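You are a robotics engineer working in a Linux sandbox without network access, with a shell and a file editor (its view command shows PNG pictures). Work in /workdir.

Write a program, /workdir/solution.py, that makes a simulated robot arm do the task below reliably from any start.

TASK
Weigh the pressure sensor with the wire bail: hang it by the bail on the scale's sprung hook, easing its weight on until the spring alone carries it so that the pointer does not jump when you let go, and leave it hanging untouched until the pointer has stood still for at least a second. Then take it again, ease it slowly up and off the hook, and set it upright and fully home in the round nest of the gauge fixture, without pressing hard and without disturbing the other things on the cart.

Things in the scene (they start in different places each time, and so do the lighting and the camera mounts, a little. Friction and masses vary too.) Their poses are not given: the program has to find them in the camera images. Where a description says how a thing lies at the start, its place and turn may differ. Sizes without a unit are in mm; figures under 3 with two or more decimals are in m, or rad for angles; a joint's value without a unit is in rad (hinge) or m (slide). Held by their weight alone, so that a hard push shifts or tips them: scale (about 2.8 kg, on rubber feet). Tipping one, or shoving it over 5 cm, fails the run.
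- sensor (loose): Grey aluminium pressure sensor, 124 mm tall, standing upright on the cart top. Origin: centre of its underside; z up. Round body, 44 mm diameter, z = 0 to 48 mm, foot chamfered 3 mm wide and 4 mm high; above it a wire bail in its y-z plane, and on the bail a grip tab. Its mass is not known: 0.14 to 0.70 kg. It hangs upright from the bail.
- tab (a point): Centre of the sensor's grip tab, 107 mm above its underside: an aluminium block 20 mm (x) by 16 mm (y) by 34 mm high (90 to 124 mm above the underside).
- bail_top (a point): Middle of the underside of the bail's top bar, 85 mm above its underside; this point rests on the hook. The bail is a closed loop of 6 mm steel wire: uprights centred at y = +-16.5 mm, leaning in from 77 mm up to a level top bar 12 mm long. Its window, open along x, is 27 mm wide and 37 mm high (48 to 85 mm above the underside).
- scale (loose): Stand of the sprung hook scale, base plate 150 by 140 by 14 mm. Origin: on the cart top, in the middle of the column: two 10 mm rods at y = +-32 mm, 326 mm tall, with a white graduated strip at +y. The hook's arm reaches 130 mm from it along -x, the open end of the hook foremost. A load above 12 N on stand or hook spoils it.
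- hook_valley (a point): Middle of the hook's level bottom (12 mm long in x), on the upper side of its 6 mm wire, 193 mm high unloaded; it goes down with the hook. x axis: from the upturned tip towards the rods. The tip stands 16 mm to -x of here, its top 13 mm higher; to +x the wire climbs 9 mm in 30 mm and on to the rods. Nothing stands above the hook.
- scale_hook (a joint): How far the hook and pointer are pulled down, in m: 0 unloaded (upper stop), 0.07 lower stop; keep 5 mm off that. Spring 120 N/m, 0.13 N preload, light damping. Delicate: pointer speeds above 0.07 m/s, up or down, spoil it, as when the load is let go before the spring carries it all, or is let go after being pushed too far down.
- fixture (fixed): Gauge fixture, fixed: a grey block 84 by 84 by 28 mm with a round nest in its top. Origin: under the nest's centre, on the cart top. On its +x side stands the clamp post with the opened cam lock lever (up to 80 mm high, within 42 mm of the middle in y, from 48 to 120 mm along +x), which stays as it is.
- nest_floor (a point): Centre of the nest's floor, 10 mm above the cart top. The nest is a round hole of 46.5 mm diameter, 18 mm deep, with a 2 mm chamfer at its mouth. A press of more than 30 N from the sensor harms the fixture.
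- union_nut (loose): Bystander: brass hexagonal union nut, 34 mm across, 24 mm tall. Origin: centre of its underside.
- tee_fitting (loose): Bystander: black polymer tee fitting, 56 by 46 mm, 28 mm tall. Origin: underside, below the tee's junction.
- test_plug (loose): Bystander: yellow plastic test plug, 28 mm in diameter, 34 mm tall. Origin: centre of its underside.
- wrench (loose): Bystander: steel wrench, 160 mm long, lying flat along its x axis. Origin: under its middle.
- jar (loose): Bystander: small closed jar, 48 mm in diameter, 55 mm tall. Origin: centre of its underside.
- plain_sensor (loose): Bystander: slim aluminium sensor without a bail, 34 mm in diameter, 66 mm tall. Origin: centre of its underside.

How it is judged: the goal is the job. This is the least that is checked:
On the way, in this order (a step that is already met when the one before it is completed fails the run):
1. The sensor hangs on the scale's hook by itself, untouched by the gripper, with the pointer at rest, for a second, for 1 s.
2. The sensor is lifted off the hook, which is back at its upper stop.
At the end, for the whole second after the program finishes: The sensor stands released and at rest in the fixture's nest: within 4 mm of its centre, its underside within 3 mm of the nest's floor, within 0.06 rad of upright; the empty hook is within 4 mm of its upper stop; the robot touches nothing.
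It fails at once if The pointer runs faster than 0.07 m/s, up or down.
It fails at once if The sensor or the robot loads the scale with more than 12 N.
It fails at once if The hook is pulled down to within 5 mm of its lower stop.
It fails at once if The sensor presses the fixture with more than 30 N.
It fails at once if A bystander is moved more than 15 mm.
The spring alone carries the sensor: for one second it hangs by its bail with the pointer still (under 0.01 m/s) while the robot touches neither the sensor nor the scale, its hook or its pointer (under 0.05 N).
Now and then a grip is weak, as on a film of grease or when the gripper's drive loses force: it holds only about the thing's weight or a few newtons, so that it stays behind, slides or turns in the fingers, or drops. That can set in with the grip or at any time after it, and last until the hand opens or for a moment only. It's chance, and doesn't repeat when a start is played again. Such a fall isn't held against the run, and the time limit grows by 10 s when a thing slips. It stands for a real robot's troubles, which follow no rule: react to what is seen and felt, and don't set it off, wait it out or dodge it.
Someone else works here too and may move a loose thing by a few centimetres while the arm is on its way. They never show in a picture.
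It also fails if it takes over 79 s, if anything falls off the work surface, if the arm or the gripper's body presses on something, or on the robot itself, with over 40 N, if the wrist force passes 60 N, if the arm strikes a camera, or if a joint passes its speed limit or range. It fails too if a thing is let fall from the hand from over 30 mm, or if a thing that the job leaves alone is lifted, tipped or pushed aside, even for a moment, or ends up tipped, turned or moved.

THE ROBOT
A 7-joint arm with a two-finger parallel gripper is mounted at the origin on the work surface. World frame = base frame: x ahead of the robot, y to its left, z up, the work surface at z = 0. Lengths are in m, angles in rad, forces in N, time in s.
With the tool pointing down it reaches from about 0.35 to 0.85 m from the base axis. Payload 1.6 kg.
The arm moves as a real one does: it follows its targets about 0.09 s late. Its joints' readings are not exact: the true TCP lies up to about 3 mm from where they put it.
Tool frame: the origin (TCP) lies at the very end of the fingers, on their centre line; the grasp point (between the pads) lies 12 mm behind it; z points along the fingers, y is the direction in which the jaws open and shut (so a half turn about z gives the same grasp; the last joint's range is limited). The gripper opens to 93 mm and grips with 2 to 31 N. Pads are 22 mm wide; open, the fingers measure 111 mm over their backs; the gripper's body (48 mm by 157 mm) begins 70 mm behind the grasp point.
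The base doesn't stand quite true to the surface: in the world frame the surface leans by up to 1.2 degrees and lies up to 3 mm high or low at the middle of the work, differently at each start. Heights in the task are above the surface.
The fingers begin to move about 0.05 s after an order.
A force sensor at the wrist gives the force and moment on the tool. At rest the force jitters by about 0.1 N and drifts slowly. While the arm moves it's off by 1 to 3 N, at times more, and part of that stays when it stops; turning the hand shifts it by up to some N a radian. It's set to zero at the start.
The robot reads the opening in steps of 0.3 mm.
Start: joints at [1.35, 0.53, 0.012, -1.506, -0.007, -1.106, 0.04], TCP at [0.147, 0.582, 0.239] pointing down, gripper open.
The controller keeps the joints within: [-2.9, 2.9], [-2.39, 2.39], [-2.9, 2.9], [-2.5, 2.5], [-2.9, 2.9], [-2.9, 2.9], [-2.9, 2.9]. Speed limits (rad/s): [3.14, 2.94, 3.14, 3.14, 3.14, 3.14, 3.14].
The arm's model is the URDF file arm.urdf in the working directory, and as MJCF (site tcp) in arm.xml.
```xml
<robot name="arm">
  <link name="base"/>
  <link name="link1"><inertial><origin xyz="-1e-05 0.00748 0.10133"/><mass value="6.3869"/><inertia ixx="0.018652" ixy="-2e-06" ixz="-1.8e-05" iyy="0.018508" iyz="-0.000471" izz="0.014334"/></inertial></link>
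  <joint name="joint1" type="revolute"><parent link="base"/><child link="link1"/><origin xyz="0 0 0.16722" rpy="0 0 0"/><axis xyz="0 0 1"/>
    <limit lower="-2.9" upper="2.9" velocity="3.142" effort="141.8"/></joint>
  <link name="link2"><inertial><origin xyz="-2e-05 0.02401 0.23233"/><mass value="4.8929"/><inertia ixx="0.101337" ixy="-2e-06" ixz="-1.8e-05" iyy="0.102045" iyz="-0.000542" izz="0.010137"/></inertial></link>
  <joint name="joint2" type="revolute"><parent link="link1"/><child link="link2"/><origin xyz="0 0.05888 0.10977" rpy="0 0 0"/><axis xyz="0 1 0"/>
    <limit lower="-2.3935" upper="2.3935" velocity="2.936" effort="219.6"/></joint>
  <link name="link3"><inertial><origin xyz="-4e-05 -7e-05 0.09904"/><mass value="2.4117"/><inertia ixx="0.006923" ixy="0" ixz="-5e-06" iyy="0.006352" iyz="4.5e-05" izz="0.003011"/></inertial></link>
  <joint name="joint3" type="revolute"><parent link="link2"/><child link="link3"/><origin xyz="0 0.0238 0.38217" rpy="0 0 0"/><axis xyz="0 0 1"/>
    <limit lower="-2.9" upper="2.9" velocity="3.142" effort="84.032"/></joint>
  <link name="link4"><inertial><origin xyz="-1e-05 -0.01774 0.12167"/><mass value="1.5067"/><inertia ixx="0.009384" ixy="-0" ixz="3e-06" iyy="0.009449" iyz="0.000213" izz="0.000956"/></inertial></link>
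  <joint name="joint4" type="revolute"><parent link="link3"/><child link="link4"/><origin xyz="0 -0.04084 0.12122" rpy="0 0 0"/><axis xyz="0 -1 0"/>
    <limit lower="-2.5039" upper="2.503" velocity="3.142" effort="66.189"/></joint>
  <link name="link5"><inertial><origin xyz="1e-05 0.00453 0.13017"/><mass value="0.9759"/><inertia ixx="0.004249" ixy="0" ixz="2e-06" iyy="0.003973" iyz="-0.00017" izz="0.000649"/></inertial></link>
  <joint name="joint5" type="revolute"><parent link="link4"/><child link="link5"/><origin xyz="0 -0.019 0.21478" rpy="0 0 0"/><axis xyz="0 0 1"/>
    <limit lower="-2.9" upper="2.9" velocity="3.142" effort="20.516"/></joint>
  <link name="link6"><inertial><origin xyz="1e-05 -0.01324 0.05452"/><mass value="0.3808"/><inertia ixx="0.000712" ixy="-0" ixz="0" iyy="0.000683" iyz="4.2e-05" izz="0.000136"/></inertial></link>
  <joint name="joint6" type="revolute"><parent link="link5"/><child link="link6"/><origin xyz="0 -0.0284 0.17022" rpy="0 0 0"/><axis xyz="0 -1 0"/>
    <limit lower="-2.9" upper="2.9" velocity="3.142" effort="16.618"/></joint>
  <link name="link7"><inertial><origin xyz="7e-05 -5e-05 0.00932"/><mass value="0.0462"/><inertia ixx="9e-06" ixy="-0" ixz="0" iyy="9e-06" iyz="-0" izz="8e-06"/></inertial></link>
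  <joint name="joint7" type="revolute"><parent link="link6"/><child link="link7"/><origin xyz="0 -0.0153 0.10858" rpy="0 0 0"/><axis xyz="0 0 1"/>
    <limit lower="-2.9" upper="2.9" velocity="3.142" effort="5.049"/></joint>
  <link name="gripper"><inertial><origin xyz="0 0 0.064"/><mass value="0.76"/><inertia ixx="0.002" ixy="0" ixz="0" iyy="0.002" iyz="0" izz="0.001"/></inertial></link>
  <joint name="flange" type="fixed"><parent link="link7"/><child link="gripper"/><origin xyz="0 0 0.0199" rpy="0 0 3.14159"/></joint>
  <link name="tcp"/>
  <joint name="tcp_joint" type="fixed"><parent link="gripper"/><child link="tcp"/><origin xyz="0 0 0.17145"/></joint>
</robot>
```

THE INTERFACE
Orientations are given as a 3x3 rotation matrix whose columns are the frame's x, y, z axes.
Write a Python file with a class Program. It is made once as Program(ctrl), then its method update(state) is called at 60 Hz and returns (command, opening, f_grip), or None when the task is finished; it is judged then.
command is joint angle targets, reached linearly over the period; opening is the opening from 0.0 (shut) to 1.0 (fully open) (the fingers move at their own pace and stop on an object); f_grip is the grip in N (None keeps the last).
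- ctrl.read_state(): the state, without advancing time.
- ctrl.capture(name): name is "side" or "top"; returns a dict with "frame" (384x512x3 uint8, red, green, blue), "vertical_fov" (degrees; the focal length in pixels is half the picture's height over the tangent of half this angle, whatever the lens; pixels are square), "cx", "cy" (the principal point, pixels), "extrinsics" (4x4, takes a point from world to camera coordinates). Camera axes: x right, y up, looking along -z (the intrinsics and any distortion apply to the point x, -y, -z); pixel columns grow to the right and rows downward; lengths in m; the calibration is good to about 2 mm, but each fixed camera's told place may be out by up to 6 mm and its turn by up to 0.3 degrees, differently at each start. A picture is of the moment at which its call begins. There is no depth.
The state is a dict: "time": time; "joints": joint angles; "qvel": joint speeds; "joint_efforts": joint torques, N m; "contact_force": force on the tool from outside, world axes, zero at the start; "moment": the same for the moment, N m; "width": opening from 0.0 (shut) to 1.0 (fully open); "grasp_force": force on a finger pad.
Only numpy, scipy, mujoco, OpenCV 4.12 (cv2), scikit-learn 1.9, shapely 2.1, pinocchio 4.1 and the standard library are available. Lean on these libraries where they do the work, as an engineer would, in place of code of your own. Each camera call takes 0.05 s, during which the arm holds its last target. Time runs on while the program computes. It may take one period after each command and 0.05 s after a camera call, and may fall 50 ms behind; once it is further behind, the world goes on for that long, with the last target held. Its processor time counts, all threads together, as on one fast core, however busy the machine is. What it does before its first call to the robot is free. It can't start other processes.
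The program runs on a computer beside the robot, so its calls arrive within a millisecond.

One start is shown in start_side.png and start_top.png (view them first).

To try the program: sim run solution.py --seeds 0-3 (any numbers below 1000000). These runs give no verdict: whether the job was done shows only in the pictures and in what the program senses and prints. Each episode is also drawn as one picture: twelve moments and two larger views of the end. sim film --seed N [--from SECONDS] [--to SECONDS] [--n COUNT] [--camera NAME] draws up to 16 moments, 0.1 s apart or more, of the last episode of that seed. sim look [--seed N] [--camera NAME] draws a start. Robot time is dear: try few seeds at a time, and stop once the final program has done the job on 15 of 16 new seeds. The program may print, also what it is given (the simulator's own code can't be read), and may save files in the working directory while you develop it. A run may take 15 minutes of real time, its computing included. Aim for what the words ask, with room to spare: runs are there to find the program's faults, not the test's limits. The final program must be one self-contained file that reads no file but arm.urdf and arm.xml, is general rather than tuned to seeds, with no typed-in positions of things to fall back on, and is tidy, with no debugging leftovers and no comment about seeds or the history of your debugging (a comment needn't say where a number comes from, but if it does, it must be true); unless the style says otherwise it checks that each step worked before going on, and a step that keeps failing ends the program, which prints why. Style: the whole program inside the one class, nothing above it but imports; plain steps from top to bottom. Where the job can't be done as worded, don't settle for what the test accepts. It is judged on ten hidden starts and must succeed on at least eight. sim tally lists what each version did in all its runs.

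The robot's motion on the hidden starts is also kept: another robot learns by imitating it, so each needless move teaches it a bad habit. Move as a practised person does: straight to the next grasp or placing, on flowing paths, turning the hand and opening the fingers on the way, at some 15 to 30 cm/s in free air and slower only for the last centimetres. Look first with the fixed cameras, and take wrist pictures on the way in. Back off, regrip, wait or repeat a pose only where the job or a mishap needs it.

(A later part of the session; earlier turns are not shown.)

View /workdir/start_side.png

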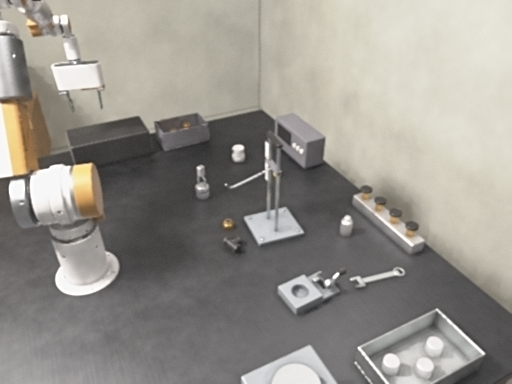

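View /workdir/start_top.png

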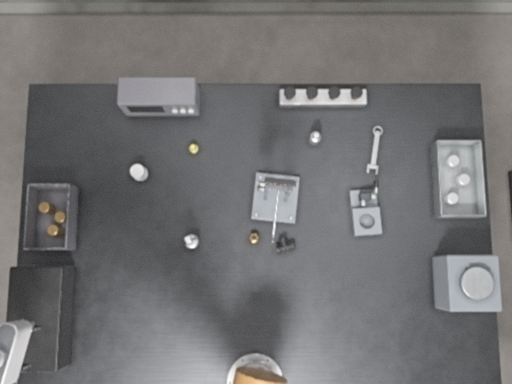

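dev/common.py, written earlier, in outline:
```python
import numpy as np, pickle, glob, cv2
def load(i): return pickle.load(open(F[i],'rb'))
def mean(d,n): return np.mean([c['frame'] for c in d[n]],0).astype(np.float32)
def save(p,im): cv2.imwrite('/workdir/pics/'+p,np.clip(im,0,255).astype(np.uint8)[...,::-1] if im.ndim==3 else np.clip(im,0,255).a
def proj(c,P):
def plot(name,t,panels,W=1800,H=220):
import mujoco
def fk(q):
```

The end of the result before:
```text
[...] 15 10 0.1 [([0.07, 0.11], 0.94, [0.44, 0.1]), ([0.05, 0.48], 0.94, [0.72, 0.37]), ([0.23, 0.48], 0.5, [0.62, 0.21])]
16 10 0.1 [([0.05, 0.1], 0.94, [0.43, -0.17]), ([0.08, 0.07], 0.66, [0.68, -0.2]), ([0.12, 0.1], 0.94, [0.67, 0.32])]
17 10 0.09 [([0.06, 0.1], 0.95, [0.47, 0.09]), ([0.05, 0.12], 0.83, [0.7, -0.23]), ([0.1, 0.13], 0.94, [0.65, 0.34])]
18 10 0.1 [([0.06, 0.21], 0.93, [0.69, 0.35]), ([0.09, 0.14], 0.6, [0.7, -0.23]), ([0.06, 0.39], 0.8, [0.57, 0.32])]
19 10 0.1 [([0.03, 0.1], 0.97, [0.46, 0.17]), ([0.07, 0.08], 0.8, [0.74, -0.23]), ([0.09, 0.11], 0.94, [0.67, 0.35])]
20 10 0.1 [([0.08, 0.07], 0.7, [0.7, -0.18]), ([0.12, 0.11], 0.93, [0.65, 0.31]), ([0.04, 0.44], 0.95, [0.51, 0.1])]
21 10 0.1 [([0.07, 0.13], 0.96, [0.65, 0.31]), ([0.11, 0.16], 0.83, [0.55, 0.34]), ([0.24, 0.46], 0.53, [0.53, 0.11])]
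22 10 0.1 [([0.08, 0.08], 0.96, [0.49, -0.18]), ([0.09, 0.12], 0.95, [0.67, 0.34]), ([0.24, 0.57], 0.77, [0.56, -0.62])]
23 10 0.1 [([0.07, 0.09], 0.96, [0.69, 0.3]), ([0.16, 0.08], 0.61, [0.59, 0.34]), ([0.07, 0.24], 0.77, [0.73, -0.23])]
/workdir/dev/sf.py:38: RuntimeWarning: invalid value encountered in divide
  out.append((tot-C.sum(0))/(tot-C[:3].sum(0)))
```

```bash
cd /workdir; cat > dev/vision.txt <<'E'
    # ------------------------------------------------------------------ the scene estimate

    def pose(self, thing, x=None):
        """Rotation and origin of a thing that stands on the leaning cart top."""
        x = self.scene if x is None else x
        height, slope_x, slope_y = x[self.SLOT["cart"]]
        px, py, yaw = x[self.SLOT[thing]]
        lean = cv2.Rodrigues(np.array([slope_y, -slope_x, 0.0]))[0]
        return lean @ self.turn(yaw), np.array([px, py, height + slope_x * (px - 0.55) + slope_y * py])

    def place(self, thing, points, x=None):
        """World position of points given in a thing's frame."""
        if thing is None:
            return points
        rot, origin = self.pose(thing, x)
        return np.asarray(points) @ rot.T + origin

    def camera(self, pic, x=None):
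        """World-to-camera rotation and shift, with the estimated mounting error taken out."""
        error = (self.scene if x is None else x)[self.SLOT[pic["name"]]]
        rot = cv2.Rodrigues(error[:3])[0]
        return rot @ pic["extrinsics"][:3, :3], rot @ pic["extrinsics"][:3, 3] + error[3:]

    def eye(self, pic):
        rot, shift = self.camera(pic)
        return -rot.T @ shift

    def project(self, pic, points, x=None):
        rot, shift = self.camera(pic, x)
        local = points @ rot.T + shift
        return local[..., :2] / local[..., 2:] * [-pic["focal"], pic["focal"]] + [pic["cx"], pic["cy"]]

    def adjust(self):
        """Fit camera errors, cart plane and the things' poses to everything sighted so far."""
        start = self.scene.copy()
        prior = np.where(np.arange(len(start)) < self.SLOT["scale"].start, 0.0, start)

        def residuals(x):
            parts = [(x - prior) / self.SPREAD]
            for s in self.sightings:
                pixels = self.project(s["pic"], self.place(s["thing"], s["points"], x), x)
                miss = np.sum((pixels - s["pixels"]) * s["normals"], axis=1) / 0.3
                parts.append(s["weight"] * miss / (1 + (miss / 1.5) ** 2) ** 0.25)
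            return np.concatenate(parts)

        self.scene = least_squares(residuals, start, x_scale=self.SPREAD, method="lm", ftol=1e-3).x

    def forget(self, thing):
        self.sightings = [s for s in self.sightings if s["thing"] != thing]

    # ------------------------------------------------------------------ pictures

    def picture(self, name, frames=1):
        """A grey picture, levelled to a common brightness, with the arm's joints at that moment."""
        joints = self.ctrl.read_state()["joints"]
        shots = [self.ctrl.capture(name) for _ in range(frames)]
        grey = sum(cv2.cvtColor(s["frame"].astype(np.float32), cv2.COLOR_RGB2GRAY) for s in shots)
        focal = grey.shape[0] / 2 / np.tan(np.radians(shots[0]["vertical_fov"]) / 2)
        return dict(shots[0], name=name, joints=joints, focal=focal, grey=grey * (110 / grey.mean()))

    @staticmethod
    def sample(pic, pixels):
        return cv2.remap(pic["grey"], pixels.astype(np.float32), None, cv2.INTER_CUBIC,
                         borderMode=cv2.BORDER_REPLICATE)

    def in_view(self, pic, points, with_hand=True):
        """Which of the world points are inside the picture and not behind the arm."""
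        tcp, rot = self.forward(pic["joints"])
        link = {i: self.data.body(f"link{i}").xpos.copy() for i in range(2, 8)}
        wrist_axis = self.data.xaxis[5]
        rods = [(link[2], link[3], 0.09), (link[3], link[4], 0.09), (link[4], link[5], 0.06),
                (link[5], link[6] - 0.03 * wrist_axis, 0.04), (link[6], link[7], 0.028),
                (link[6] - 0.05 * wrist_axis, link[6] + 0.015 * wrist_axis, 0.032)]
        if with_hand:
            rods += [(tcp + rot @ [0, -0.06, -z], tcp + rot @ [0, 0.06, -z], 0.036) for z in (0.1, 0.15)]
            rods += [(tcp, tcp - 0.08 * rot[:, 2], 0.025)]
            if self.holding:
                rods += [(tcp, tcp + 0.09 * rot[:, 2], 0.03)]
        pixels = self.project(pic, points)
        free = np.all((pixels > 8) & (pixels < np.array(pic["grey"].shape[::-1]) - 8), axis=1)
        for a, b, radius in rods:
            pa, pb = self.project(pic, np.array([a, b]))
            along = np.clip((pixels - pa) @ (pb - pa) / (np.sum((pb - pa) ** 2) + 1e-9), 0, 1)
            gap = np.linalg.norm(pixels - pa - along[:, None] * (pb - pa), axis=1)
            free &= gap > radius * pic["focal"] / np.linalg.norm((a + b) / 2 - self.eye(pic))
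        return free

    def trace(self, pic, thing, lines, reach):
        """Find a model's lines in a picture, at most `reach` pixels from where they are expected.

        A row of `lines` is a point, the line's direction there, and its kind. Returns a sighting
        for adjust(), or None if too little of the model shows.
        """
        world = self.place(thing, lines[:, :3])
        free = self.in_view(pic, world, with_hand=thing is not None)
        lines, world = lines[free], world[free]
        if len(lines) < 12:
            return None
        pixels = self.project(pic, world)
        along = self.project(pic, self.place(thing, lines[:, :3] + 1e-4 * lines[:, 3:6])) - pixels
        normals = along[:, ::-1] * [1, -1] / np.linalg.norm(along, axis=1, keepdims=True)
        kind = lines[:, 6]

        def response(at):
            left, right = self.sample(pic, at + 0.7 * normals), self.sample(pic, at - 0.7 * normals)
            ridge = self.sample(pic, at) - np.maximum(self.sample(pic, at + 2 * normals),
                                                      self.sample(pic, at - 2 * normals))
            any_edge = (kind == self.OUTLINE) | (pic["name"] == "side")
            return np.where(kind == self.WIRE, ridge, np.where(any_edge, np.abs(left - right), left - right))

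        shifts = self.grid(reach, 1.0 if reach > 3 else 0.5)
        shift = shifts[np.tanh(response(pixels + shifts[:, None]) / 20).sum(axis=1).argmax()]
        offsets = np.linspace(-1.5, 1.5, 13)
        profile = response(pixels + shift + offsets[:, None, None] * normals)
        peak = profile.argmax(axis=0)
        before, top, after = (profile[np.clip(peak + k, 0, 12), np.arange(len(peak))] for k in (-1, 0, 1))
        offset = offsets[peak] + 0.125 * (after - before) / np.maximum(2 * top - before - after, 1e-3)
        good = (peak > 0) & (peak < 12) & (top > 6)
        if good.sum() < max(12, 0.4 * len(good)):
            return None
        found = pixels + shift + offset[:, None] * normals
        return dict(pic=pic, thing=thing, points=lines[good, :3], pixels=found[good], normals=normals[good],
                    weight=0.4 * np.tanh(top[good] / 20), shift=shift)

    def sight(self, pics, models, reaches):
        """Trace the models (None stands for the hand) in the pictures and adjust the scene to them."""
        earlier = self.sightings
        for reach in reaches:
            new = [self.trace(pic, thing, self.hand_outline(pic) if thing is None else self.lines[thing], reach)
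                   for pic in pics for thing in models]
            new = [s for s in new if s]
            self.sightings = earlier + new
            self.adjust()
        return new

    def hand_outline(self, pic):
        """The silhouette of the gripper's body as lines in the world."""
        tcp, rot = self.forward(pic["joints"])
        corners = self.hand_body @ rot.T + tcp
        hull = corners[cv2.convexHull(self.project(pic, corners).astype(np.float32), returnPoints=False)[:, 0]]
        return self.polyline(np.vstack([hull, hull[:1]]), 0.005, self.OUTLINE)

    def search(self, pic, lines, yaws):
        """Slide a flat outline over the cart within reach. Returns score, x, y, yaw of its best fits."""
        cell, border = 0.003, 40
        x, y = np.meshgrid(np.arange(0.1, 0.9, cell), np.arange(-0.7, 0.7, cell), indexing="ij")
        plan = self.sample(pic, self.project(pic, np.dstack([x, y, np.full_like(x, lines[0, 2])])))
        gx, gy = np.gradient(plan)
        size = np.sqrt(gx ** 2 + gy ** 2 + 36)
        gx, gy = np.pad(gx / size, border), np.pad(gy / size, border)
        scores = np.zeros((len(yaws),) + plan.shape, np.float32)
        for score, yaw in zip(scores, yaws):
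            cells = np.round(lines[:, :3] @ self.turn(yaw).T / cell).astype(int) + border
            for (i, j, _), (tx, ty, _) in zip(cells, (lines[:, 3:6] @ self.turn(yaw).T).astype(np.float32)):
                window = np.s_[i:i + plan.shape[0], j:j + plan.shape[1]]
                score += tx * gy[window] - ty * gx[window]
        best = scores.max(axis=0) / len(lines) * (np.abs(np.hypot(x, y) - 0.58) < 0.3)
        peaks = np.argwhere((best == cv2.dilate(best, np.ones((13, 13)))) & (best > 0.35))
        return sorted(((best[i, j], x[i, j], y[i, j], yaws[scores[:, i, j].argmax()]) for i, j in peaks),
                      reverse=True)

    def paint(self, pic, faces, rot, origin, corner, size):
        """One blurred layer for each face of a model; a picture of it is a weighted sum of them."""
        labels = np.zeros((4 * size[1], 4 * size[0]), np.uint8)
        for label, points in faces:
            fine = (self.project(pic, points @ rot.T + origin) - corner) * 4 + 1.5
            cv2.fillConvexPoly(labels, cv2.convexHull(np.round(fine * 16).astype(np.int32)), label, shift=4)
        cover = [cv2.resize((labels == k).astype(np.float32), size, interpolation=cv2.INTER_AREA)
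                 for k in sorted({label for label, _ in faces})]
        centre = self.project(pic, origin + 0.04 * rot[:, 2]) - corner
        u, v = np.meshgrid((np.arange(size[0]) - centre[0]) / 8, (np.arange(size[1]) - centre[1]) / 8)
        wall, lid = cover[:2]
        layers = np.dstack(cover + [wall * u, wall * u * u, lid * u, lid * v, lid * u * u, lid * u * v, lid * v * v])
        layers = 1.5 * cv2.GaussianBlur(layers, (0, 0), 0.8) - 0.5 * cv2.GaussianBlur(layers, (0, 0), 2.0)
        return np.dstack([np.ones_like(u), u, v, layers])

    def sensor_faces(self, eye):
        """The sensor's faces from back to front for an eye given in its frame."""
        faces = self.can_faces(0.022, 0.048)
        ball = 0.0026 * np.vstack([np.eye(3), -np.eye(3), np.array(list(product((-0.58, 0.58), repeat=3)))])
        for side in (-np.sign(eye[1]), np.sign(eye[1])):
            bail = np.array([[0, 0.0165, 0.049], [0, 0.0165, 0.077], [0, 0.006, 0.088], [0, 0, 0.088]]) * [1, side, 1]
            faces += [(3 + (k > 0), np.vstack([bail[k] + ball, bail[k + 1] + ball])) for k in range(3)]
        tab = np.array(list(product((-0.01, 0.01), (-0.008, 0.008), (0.09, 0.124))))
        return faces + [(5, tab[tab[:, 0] * eye[0] >= 0]), (6, tab[tab[:, 1] * eye[1] >= 0]), (7, tab[1::2])]

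    def can_faces(self, radius, height):
        return [(1, np.vstack([self.ring(radius, 0.002), self.ring(radius, height)])), (2, self.ring(radius, height))]

    def match(self, pic, poses, shifts, faces=None):
        """Log of the share of the picture that the model leaves unexplained, by pose and pixel shift."""
        rot, origin = poses[len(poses) // 2]
        shell = np.vstack([self.ring(0.029, -0.002), self.ring(0.029, 0.07), self.ring(0.019, 0.128)])
        hull = self.project(pic, shell @ rot.T + origin)
        corner = np.floor(hull.min(axis=0)) - 2
        size = tuple((np.ceil(hull.max(axis=0)) + 3 - corner).astype(int))
        mask = np.zeros(size[::-1], np.uint8)
        cv2.fillConvexPoly(mask, cv2.convexHull(np.round(hull - corner).astype(np.int32)), 1)
        v, u = np.nonzero(mask)
        patches = self.sample(pic, shifts[:, None] + np.c_[u, v] + corner).astype(float)
        total = np.sum(patches ** 2, axis=1) + 4 * len(u)
        misfit = []
        for rot, origin in poses:
            model = faces or self.sensor_faces((self.eye(pic) - origin) @ rot)
            layers = self.paint(pic, model, rot, origin, corner, size)[v, u]
            root = np.linalg.cholesky(layers.T @ layers + np.diag([1e-9] * 3 + [0.01] * (layers.shape[1] - 3)))
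            explained = np.linalg.solve(root, (patches @ layers).T) ** 2
            misfit.append(np.log((total - explained.sum(axis=0)) / (total - explained[:3].sum(axis=0))))
        return np.array(misfit)

    # ------------------------------------------------------------------ small geometry

    @staticmethod
    def turn(yaw):
        return cv2.Rodrigues(np.array([0.0, 0.0, yaw]))[0]

    @staticmethod
    def ring(radius, height, count=24):
        angle = np.linspace(0, 2 * np.pi, count, endpoint=False)
        return np.c_[radius * np.cos(angle), radius * np.sin(angle), np.full(count, height)]

    @staticmethod
    def grid(reach, step):
        ticks = np.arange(-reach, reach + step / 2, step)
        return np.array(list(product(ticks, ticks)))

    @staticmethod
    def polyline(corners, step, kind):
        """Evenly spaced rows of point, direction and kind. An EDGE has its brighter side on the left."""
        corners = np.asarray(corners, float)
        legs = np.diff(corners, axis=0)
        lengths = np.linalg.norm(legs, axis=1)
        ends = np.cumsum(lengths)
        at = np.arange(step / 2, ends[-1], step)
        leg = np.searchsorted(ends, at)
        directions = legs[leg] / lengths[leg, None]
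        return np.c_[corners[leg + 1] - (ends[leg] - at)[:, None] * directions, directions, np.full(len(at), kind)]

    def rectangle(self, x0, x1, half_width, height, step):
        corners = np.array([[x0, -half_width, height], [x1, -half_width, height],
                            [x1, half_width, height], [x0, half_width, height]])
        return np.vstack([self.polyline([0.93 * a + 0.07 * b, 0.07 * a + 0.93 * b], step, self.EDGE)
                          for a, b in zip(corners, np.roll(corners, -1, axis=0))])

    def circle(self, radius, height, count, inside_brighter):
        points = self.ring(radius, height, count)
        return np.c_[points, np.cross([0, 0, 1 if inside_brighter else -1], points) / radius, np.full(count, self.EDGE)]
E
cat > dev/vhead.txt <<'E'
from itertools import product
import cv2, mujoco, numpy as np
from scipy.optimize import least_squares
class Program:
    EDGE, OUTLINE, WIRE = 0, 1, 2
    SLOT = dict(top=slice(0, 6), side=slice(6, 12), cart=slice(12, 15), scale=slice(15, 18), fixture=slice(18, 21), sensor=slice(21, 24))
    SPREAD = np.array(([0.003] * 3 + [0.0035] * 3) * 2 + [0.002, 0.01, 0.01] + [0.1, 0.1, 1.0] * 3)
    def __init__(self, ctrl):
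        self.ctrl=ctrl; self.model=mujoco.MjModel.from_xml_path('/workdir/arm.xml'); self.data=mujoco.MjData(self.model)
        self.scene=np.zeros(24); self.sightings=[]; self.holding=False
        self.plate=self.rectangle(-.07,.08,.07,.014,.013)
        self.lines=dict(scale=np.vstack([self.rectangle(-.07,.08,.07,.014,.008),self.polyline([[-.122,0,.191],[-.094,0,.199],[-.02,0,.223]],.004,self.WIRE)]),
           fixture=np.vstack([self.rectangle(-.042,.042,.042,.028,.007),self.circle(.025,.028,16,False)]))
        self.set_hand(.024,.0785,.02,.089,.158)
    def set_hand(self,a,b,r,z0,z1):
        c=self.ring(r,0,24)@self.turn(np.pi/24).T
        c=c+np.sign(c)*[a-r,b-r,0]
        self.hand_body=np.vstack([c-[0,0,z0],c-[0,0,z1]])
    def forward(self,q):
        self.data.qpos[:]=q; mujoco.mj_kinematics(self.model,self.data)
        return self.data.site_xpos[0].copy(), self.data.site_xmat[0].reshape(3,3).copy()
E
cd dev; cat vhead.txt vision.txt > vis.py; cat >> common.py <<'E'
class Fake:
    def __init__(s,d): s.d=d; s.k=0
    def read_state(s): return s.d['st']
    def capture(s,n): s.k+=1; return s.d[n][s.k%len(s.d[n])]
E
cat > t1.py <<'E'
from common import *
from vis import Program
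import time
np.set_printoptions(suppress=True,linewidth=200)
ims=[];PP=[]
for i in range(len(F)):
    P=Program(Fake(load(i))); pics=[P.picture(n,2) for n in('top','side')]; t=time.time()
    yaws=np.radians(np.arange(-44,45,4))
    P.scene[15:18]=P.search(pics[0],P.plate,yaws)[0][1:]
    P.scene[18:21]=P.search(pics[0],P.lines['fixture'],yaws)[0][1:]
    t1=time.time()
    P.sight(pics[:1],['scale','fixture'],(2,))
    S=P.sight(pics[1:],['scale','fixture'],(9,))
    P.sightings=[]
    S=P.sight(pics,['scale','fixture'],(1.5,1))
    res=[np.sum((P.project(s['pic'],P.place(s['thing'],s['points']))-s['pixels'])*s['normals'],1) for s in S]
    print(i,round(t1-t,2),round(time.time()-t1,2),[(len(r),round(float(r.mean()),2),round(float(r.std()),2)) for r in res],(P.scene[:15]/P.SPREAD[:15]).round(1))
    PP.append((P.scene,[dict(s,pic={k:v for k,v in s['pic'].items() if k not in('frame','grey')}) for s in S]))
    if i<12:
      for pic in pics:
        ims.append(zoom(pic['frame'],P.project(pic,P.place('scale',[-.04,0,.09])),80,96,4,[P.project(pic,P.place('scale',P.lines['scale'][:,:3]))]))
pickle.dump(PP,open('PP.pkl','wb'))
save('z.png',np.vstack([np.hstack(ims[k:k+6]) for k in range(0,24,6)]))
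E
OMP_NUM_THREADS=1 python t1.py
```

View /workdir/pics/z.png

```text
0 0.17 0.09 [(79, -0.05, 0.28), (56, 0.37, 0.3), (76, 0.12, 0.28), (48, 0.45, 0.45)] [ 0.   1.2  0.7 -1.2 -0.1  0.2 -0.6 -1.  -0.8  0.7 -0.9  0.7 -0.1 -0.5  0.5]
1 0.17 0.08 [(79, 0.14, 0.25), (56, 0.33, 0.27), (87, 0.13, 0.36), (56, 0.36, 0.3)] [ 1.   0.6  0.4 -0.7  0.7  0.9  0.4  0.2 -0.5 -0.2 -0.   1.   0.9 -0.2  0.7]
2 0.17 0.08 [(57, 0.0, 0.35), (56, 0.4, 0.37), (76, -0.0, 0.44), (56, 0.34, 0.43)] [ 0.6  0.1  0.7  0.2  0.3  1.  -0.4 -0.5 -0.3 -0.2 -0.1 -0.2  0.5  0.9 -0.2]
3 0.17 0.09 [(85, -0.07, 0.51), (56, 0.39, 0.36), (86, -0.06, 0.27), (54, 0.25, 0.42)] [ 0.4  0.2  0.   0.2  0.3  0.5  0.5  0.1  0.1 -0.2  0.6  0.3  0.7  0.5  0.7]
4 0.17 0.08 [(78, 0.02, 0.25), (56, 0.4, 0.41), (87, 0.18, 0.25), (56, 0.33, 0.34)] [ 0.3  0.6 -0.8 -0.5  0.1  0.4  0.8  0.5  0.5  0.2  0.3  0.8  0.7  1.1  1.2]
5 0.17 0.07 [(78, -0.11, 0.42), (56, 0.4, 0.24), (81, 0.15, 0.34), (48, 0.36, 0.42)] [ 0.4  0.5  0.1 -0.5  0.3 -0.   0.5 -0.  -0.  -0.1  0.1  0.8  0.3  0.7  0.4]
6 0.17 0.08 [(83, -0.16, 0.5), (56, 0.34, 0.23), (82, 0.31, 0.35), (56, 0.35, 0.38)] [-0.1 -0.   0.5  0.1  0.1  0.5  0.8 -0.3 -0.4 -0.   0.8  0.4  0.8 -1.  -0.2]
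7 0.17 0.09 [(79, 0.04, 0.18), (56, 0.43, 0.29), (87, 0.08, 0.22), (55, 0.36, 0.31)] [ 1.1 -0.1 -0.2 -0.1  0.7  0.9 -0.5  0.9 -0.1 -0.5 -0.3  0.2  0.5 -0.4 -0.8]
8 0.17 0.08 [(62, -0.05, 0.39), (56, 0.41, 0.21), (85, 0.06, 0.21), (56, 0.41, 0.37)] [ 0.9  0.3  0.4 -0.   0.6  0.4  0.8  0.2 -0.2 -0.4  0.4  0.6  0.7  0.9  1.3]
9 0.17 0.09 [(76, 0.03, 0.25), (56, 0.35, 0.33), (62, 0.38, 0.67), (55, 0.36, 0.39)] [ 0.3  0.7  0.1 -0.4  0.3  0.6 -0.5 -0.1 -0.1  0.  -0.2  0.4  0.4 -0.6 -0.3]
10 0.17 0.08 [(78, -0.12, 0.68), (46, 0.32, 0.36), (70, 0.0, 0.26), (56, 0.34, 0.39)] [ 0.9  0.2 -0.4  0.   0.7  0.3  0.   0.6  0.8 -0.6  0.2  0.5  0.5  1.7 -0.7]
11 0.17 0.08 [(88, 0.03, 0.21), (56, 0.37, 0.25), (87, 0.18, 0.26), (56, 0.27, 0.37)] [-0.2  0.5 -0.4 -0.4 -0.2  0.6  0.6 -0.3  0.4  0.4  0.6  0.8  0.9  0.6 -0.8]
12 0.17 0.08 [(76, -0.04, 0.23), (56, 0.07, 0.33), (89, -0.04, 0.35), (54, 0.39, 0.27)] [ 1.1  0.6  0.6 -0.3  0.8  0.2 -0.1  0.3 -0.7 -0.5  0.2  0.9  0.5 -1.1  0.1]
13 0.17 0.08 [(77, -0.06, 0.18), (56, 0.25, 0.27), (77, 0.08, 0.25), (56, 0.35, 0.35)] [ 0.5  0.   0.4 -0.1  0.3 -0.2  1.   0.3 -0.6 -0.2  0.5  0.8  0.4 -0.4  1.3]
14 0.17 0.08 [(56, -0.07, 0.22), (56, 0.34, 0.2), (80, 0.23, 0.33), (56, 0.34, 0.37)] [ 0.3  0.8 -0.  -0.6  0.2  0.4 -0.3 -0.3  0.2  0.2 -0.1  0.7  0.4  0.6 -1. ]
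15 0.17 0.07 [(79, -0.13, 0.29), (56, 0.12, 0.3), (80, 0.23, 0.41), (56, 0.33, 0.3)] [ 0.2  0.7  0.1 -0.5  0.3 -0.4 -0.1 -0.1  0.  -0.1 -0.4  0.5 -0.3  0.2  1.2]
16 0.17 0.08 [(75, 0.01, 0.24), (56, 0.61, 0.46), (74, 0.1, 0.34), (54, 0.33, 0.35)] [ 0.1  0.2 -0.  -0.   0.1  0.6  0.7 -0.2  0.3 -0.   0.7  0.5  0.8  1.1 -0.4]
17 0.17 0.09 [(73, 0.07, 0.19), (54, 0.47, 0.55), (86, 0.13, 0.29), (54, 0.34, 0.3)] [ 0.   1.3 -0.4 -0.7 -0.   0.5  0.3 -0.3  0.4  0.4  0.3  0.9  0.7  0.8  0.9]
18 0.17 0.09 [(84, 0.05, 0.17), (54, 0.37, 0.35), (80, 0.16, 0.24), (55, 0.31, 0.31)] [ 0.7  0.6 -0.2 -0.4  0.4  0.4  1.2  0.3  0.2 -0.1  0.9  1.3  1.1  0.9  0.6]
19 0.17 0.08 [(71, -0.07, 0.21), (55, 0.13, 0.31), (84, 0.15, 0.37), (56, 0.29, 0.39)] [ 0.5  1.  -0.1 -0.7  0.4 -0.4  0.5  0.   0.2 -0.1  0.3  1.2  0.3  1.   0.8]
20 0.17 0.08 [(89, 0.03, 0.2), (56, 0.28, 0.28), (89, 0.16, 0.33), (51, 0.36, 0.42)] [ 0.2  0.1 -0.1 -0.3  0.2  0.7  0.1 -0.1  0.3  0.   0.2  0.5  0.7  0.6 -1.4]
21 0.17 0.08 [(68, -0.14, 0.37), (56, 0.37, 0.25), (78, -0.0, 0.29), (54, 0.03, 0.38)] [ 0.8  0.9 -0.1 -0.5  0.6 -0.2 -1.   0.4  0.  -0.3 -0.4  0.7 -0.  -1.  -0.8]
22 0.17 0.08 [(55, -0.24, 0.28), (56, 0.38, 0.28), (89, -0.0, 0.28), (55, 0.36, 0.35)] [ 1.1  0.3  0.  -0.2  0.8 -0.1  0.2  0.6  0.2 -0.7  0.4  1.   0.5  0.2 -1.1]
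23 0.17 0.07 [(55, -0.02, 0.17), (56, 0.38, 0.22), (85, -0.08, 0.25), (54, 0.18, 0.41)] [ 0.1  0.1 -0.2  0.1  0.1  0.2 -0.1  0.2  0.1 -0.1  0.4  0.2  0.4 -0.7 -0.6]
```

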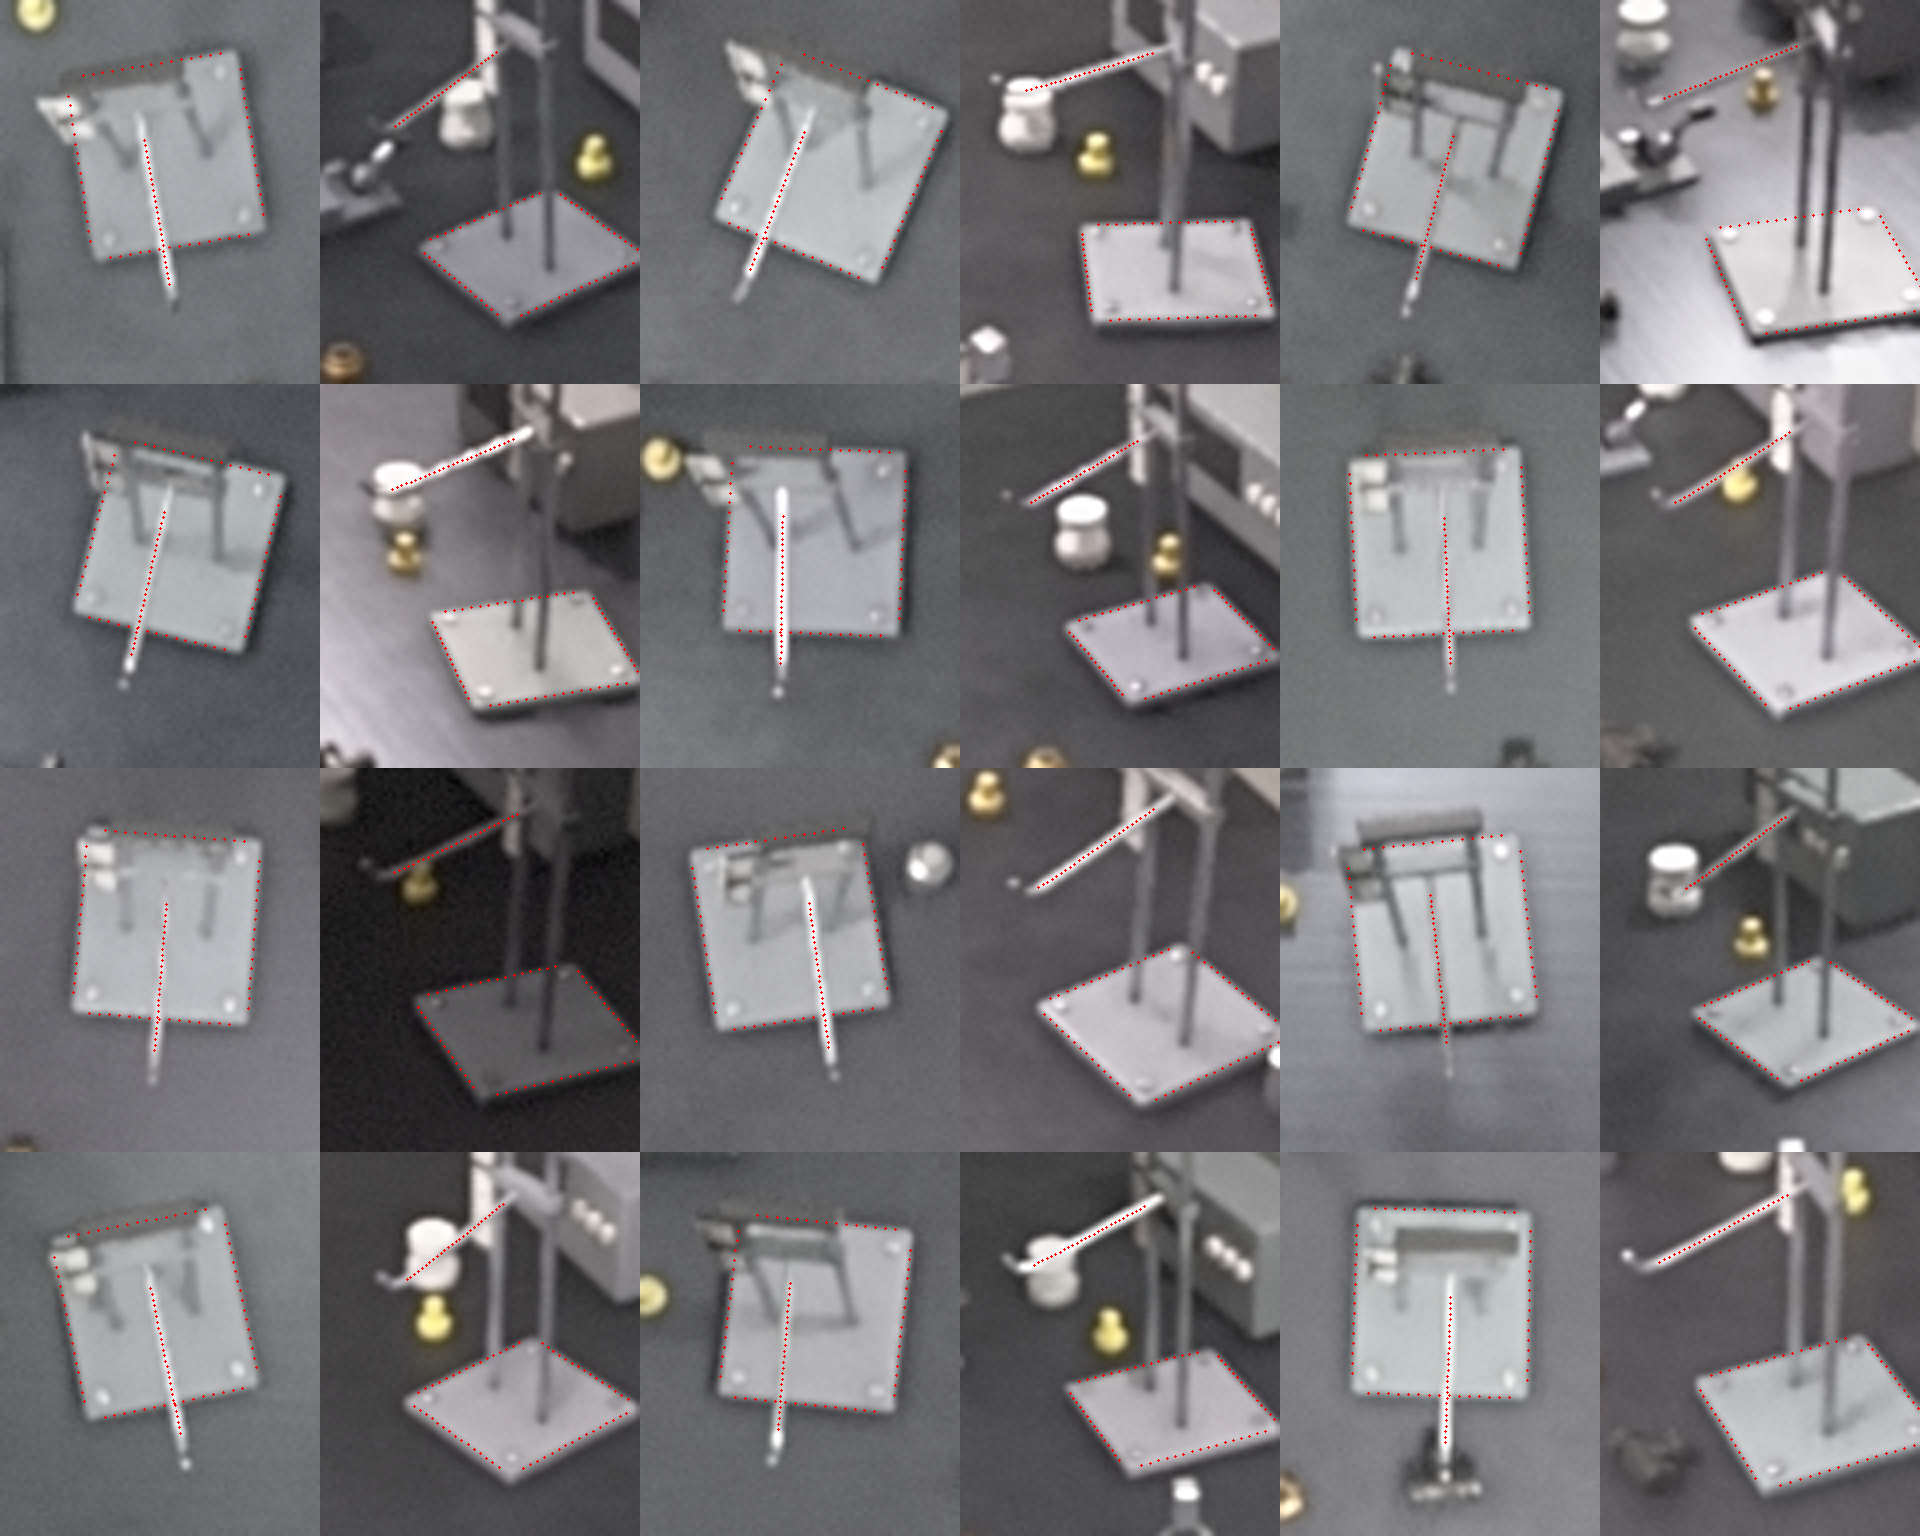

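```bash
cd /workdir/dev; cat > t2.py <<'E'
from common import *
from vis import Program
np.set_printoptions(suppress=True,linewidth=200)
PP=pickle.load(open('PP.pkl','rb')); P=Program(None)
from collections import defaultdict
D=defaultdict(list)
U2,Z=np.meshgrid(np.arange(-.16,.04,.00025),np.arange(.26,.16,-.00025))
U,V=np.meshgrid(np.arange(-.16,.04,.00025),np.arange(.05,-.05,-.00025))
A=[[],[],[],[]]
for i,(x,S) in enumerate(PP):
    P.scene=x;d=load(i)
    for s in S:
        r=np.sum((P.project(s['pic'],P.place(s['thing'],s['points']))-s['pixels'])*s['normals'],1)
        for p,e in zip(s['points'],r):
            k='wire%d'%(p[0]>-.07) if p[2]>.1 else 'hole' if np.hypot(*p[:2])<.03 else ('x' if abs(p[0]-.005*(s['thing']=='scale'))>abs(p[1])*(1.07 if s['thing']=='scale' else 1) else 'y')
            if k=='x':k+='+' if p[0]>0 else '-'
            if k=='y':k+='+' if p[1]>0 else '-'
            if k=='hole':k+='+' if p[1]>0 else '-'
            D[s['pic']['name'],s['thing'],k].append(e)
    pt,ps=S[0]['pic'],S[-1]['pic']
    f=lambda p,n,X:cv2.remap(mean(d,n),P.project(p,P.place('scale',X)).astype(np.float32),None,cv2.INTER_CUBIC)
    A[0].append(f(ps,'side',np.stack([U2,U2*0,Z],-1)))
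    A[1].append(f(pt,'top',np.stack([U,V,U*0+.205],-1)))
    A[2].append(f(pt,'top',np.stack([U+.06,V,U*0+.014],-1)))
    A[3].append(f(ps,'side',np.stack([U+.06,V,U*0+.014],-1)))
for k in sorted(D): print(k,len(D[k]),np.median(D[k]).round(2),np.std(D[k]).round(2))
print((np.mean([p[0][:15] for p in PP],0)*1000).round(1))
I=[np.clip((np.median(a,0)-40)*1.5,0,255) for a in A]
for x,z in((-.146,.203),(-.136,.19),(-.124,.19),(-.094,.199),(-.02,.223)): cv2.circle(I[0],(int((x+.16)*4000),int((.26-z)*4000)),3,(255,0,0),-1)
cv2.circle(I[1],(int(.014*4000),200),3,(255,0,0),-1)
for k in(2,3):
  for y in(-128,128): cv2.circle(I[k],(400,200+y),20,(255,0,0),1)
save('z.png',np.vstack([np.hstack(I[:2]),np.hstack(I[2:])]))
E
python t2.py
```

View /workdir/pics/z.png

```text
('side', 'fixture', 'hole+') 185 0.83 0.31
('side', 'fixture', 'hole-') 192 0.41 0.37
('side', 'fixture', 'x+') 230 0.26 0.35
('side', 'fixture', 'x-') 221 0.08 0.32
('side', 'fixture', 'y+') 239 0.27 0.19
('side', 'fixture', 'y-') 240 0.13 0.21
('side', 'scale', 'wire0') 293 -0.05 0.3
('side', 'scale', 'wire1') 249 -0.12 0.29
('side', 'scale', 'x+') 356 0.13 0.21
('side', 'scale', 'x-') 352 0.19 0.32
('side', 'scale', 'y+') 371 0.08 0.27
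('side', 'scale', 'y-') 336 0.3 0.34
('top', 'fixture', 'hole+') 192 0.53 0.31
('top', 'fixture', 'hole-') 192 0.48 0.32
('top', 'fixture', 'x+') 240 0.09 0.3
('top', 'fixture', 'x-') 240 0.21 0.23
('top', 'fixture', 'y+') 235 0.33 0.34
('top', 'fixture', 'y-') 230 0.37 0.29
('top', 'scale', 'wire0') 278 0.01 0.19
('top', 'scale', 'wire1') 218 0.01 0.21
('top', 'scale', 'x+') 216 0.08 0.7
('top', 'scale', 'x-') 347 -0.06 0.22
('top', 'scale', 'y+') 337 0.01 0.34
('top', 'scale', 'y-') 384 -0.02 0.18
[ 1.4  1.4  0.1 -1.2  1.2  1.2  0.6  0.2  0.  -0.4  0.7  2.3  1.   2.6  0.5]
```

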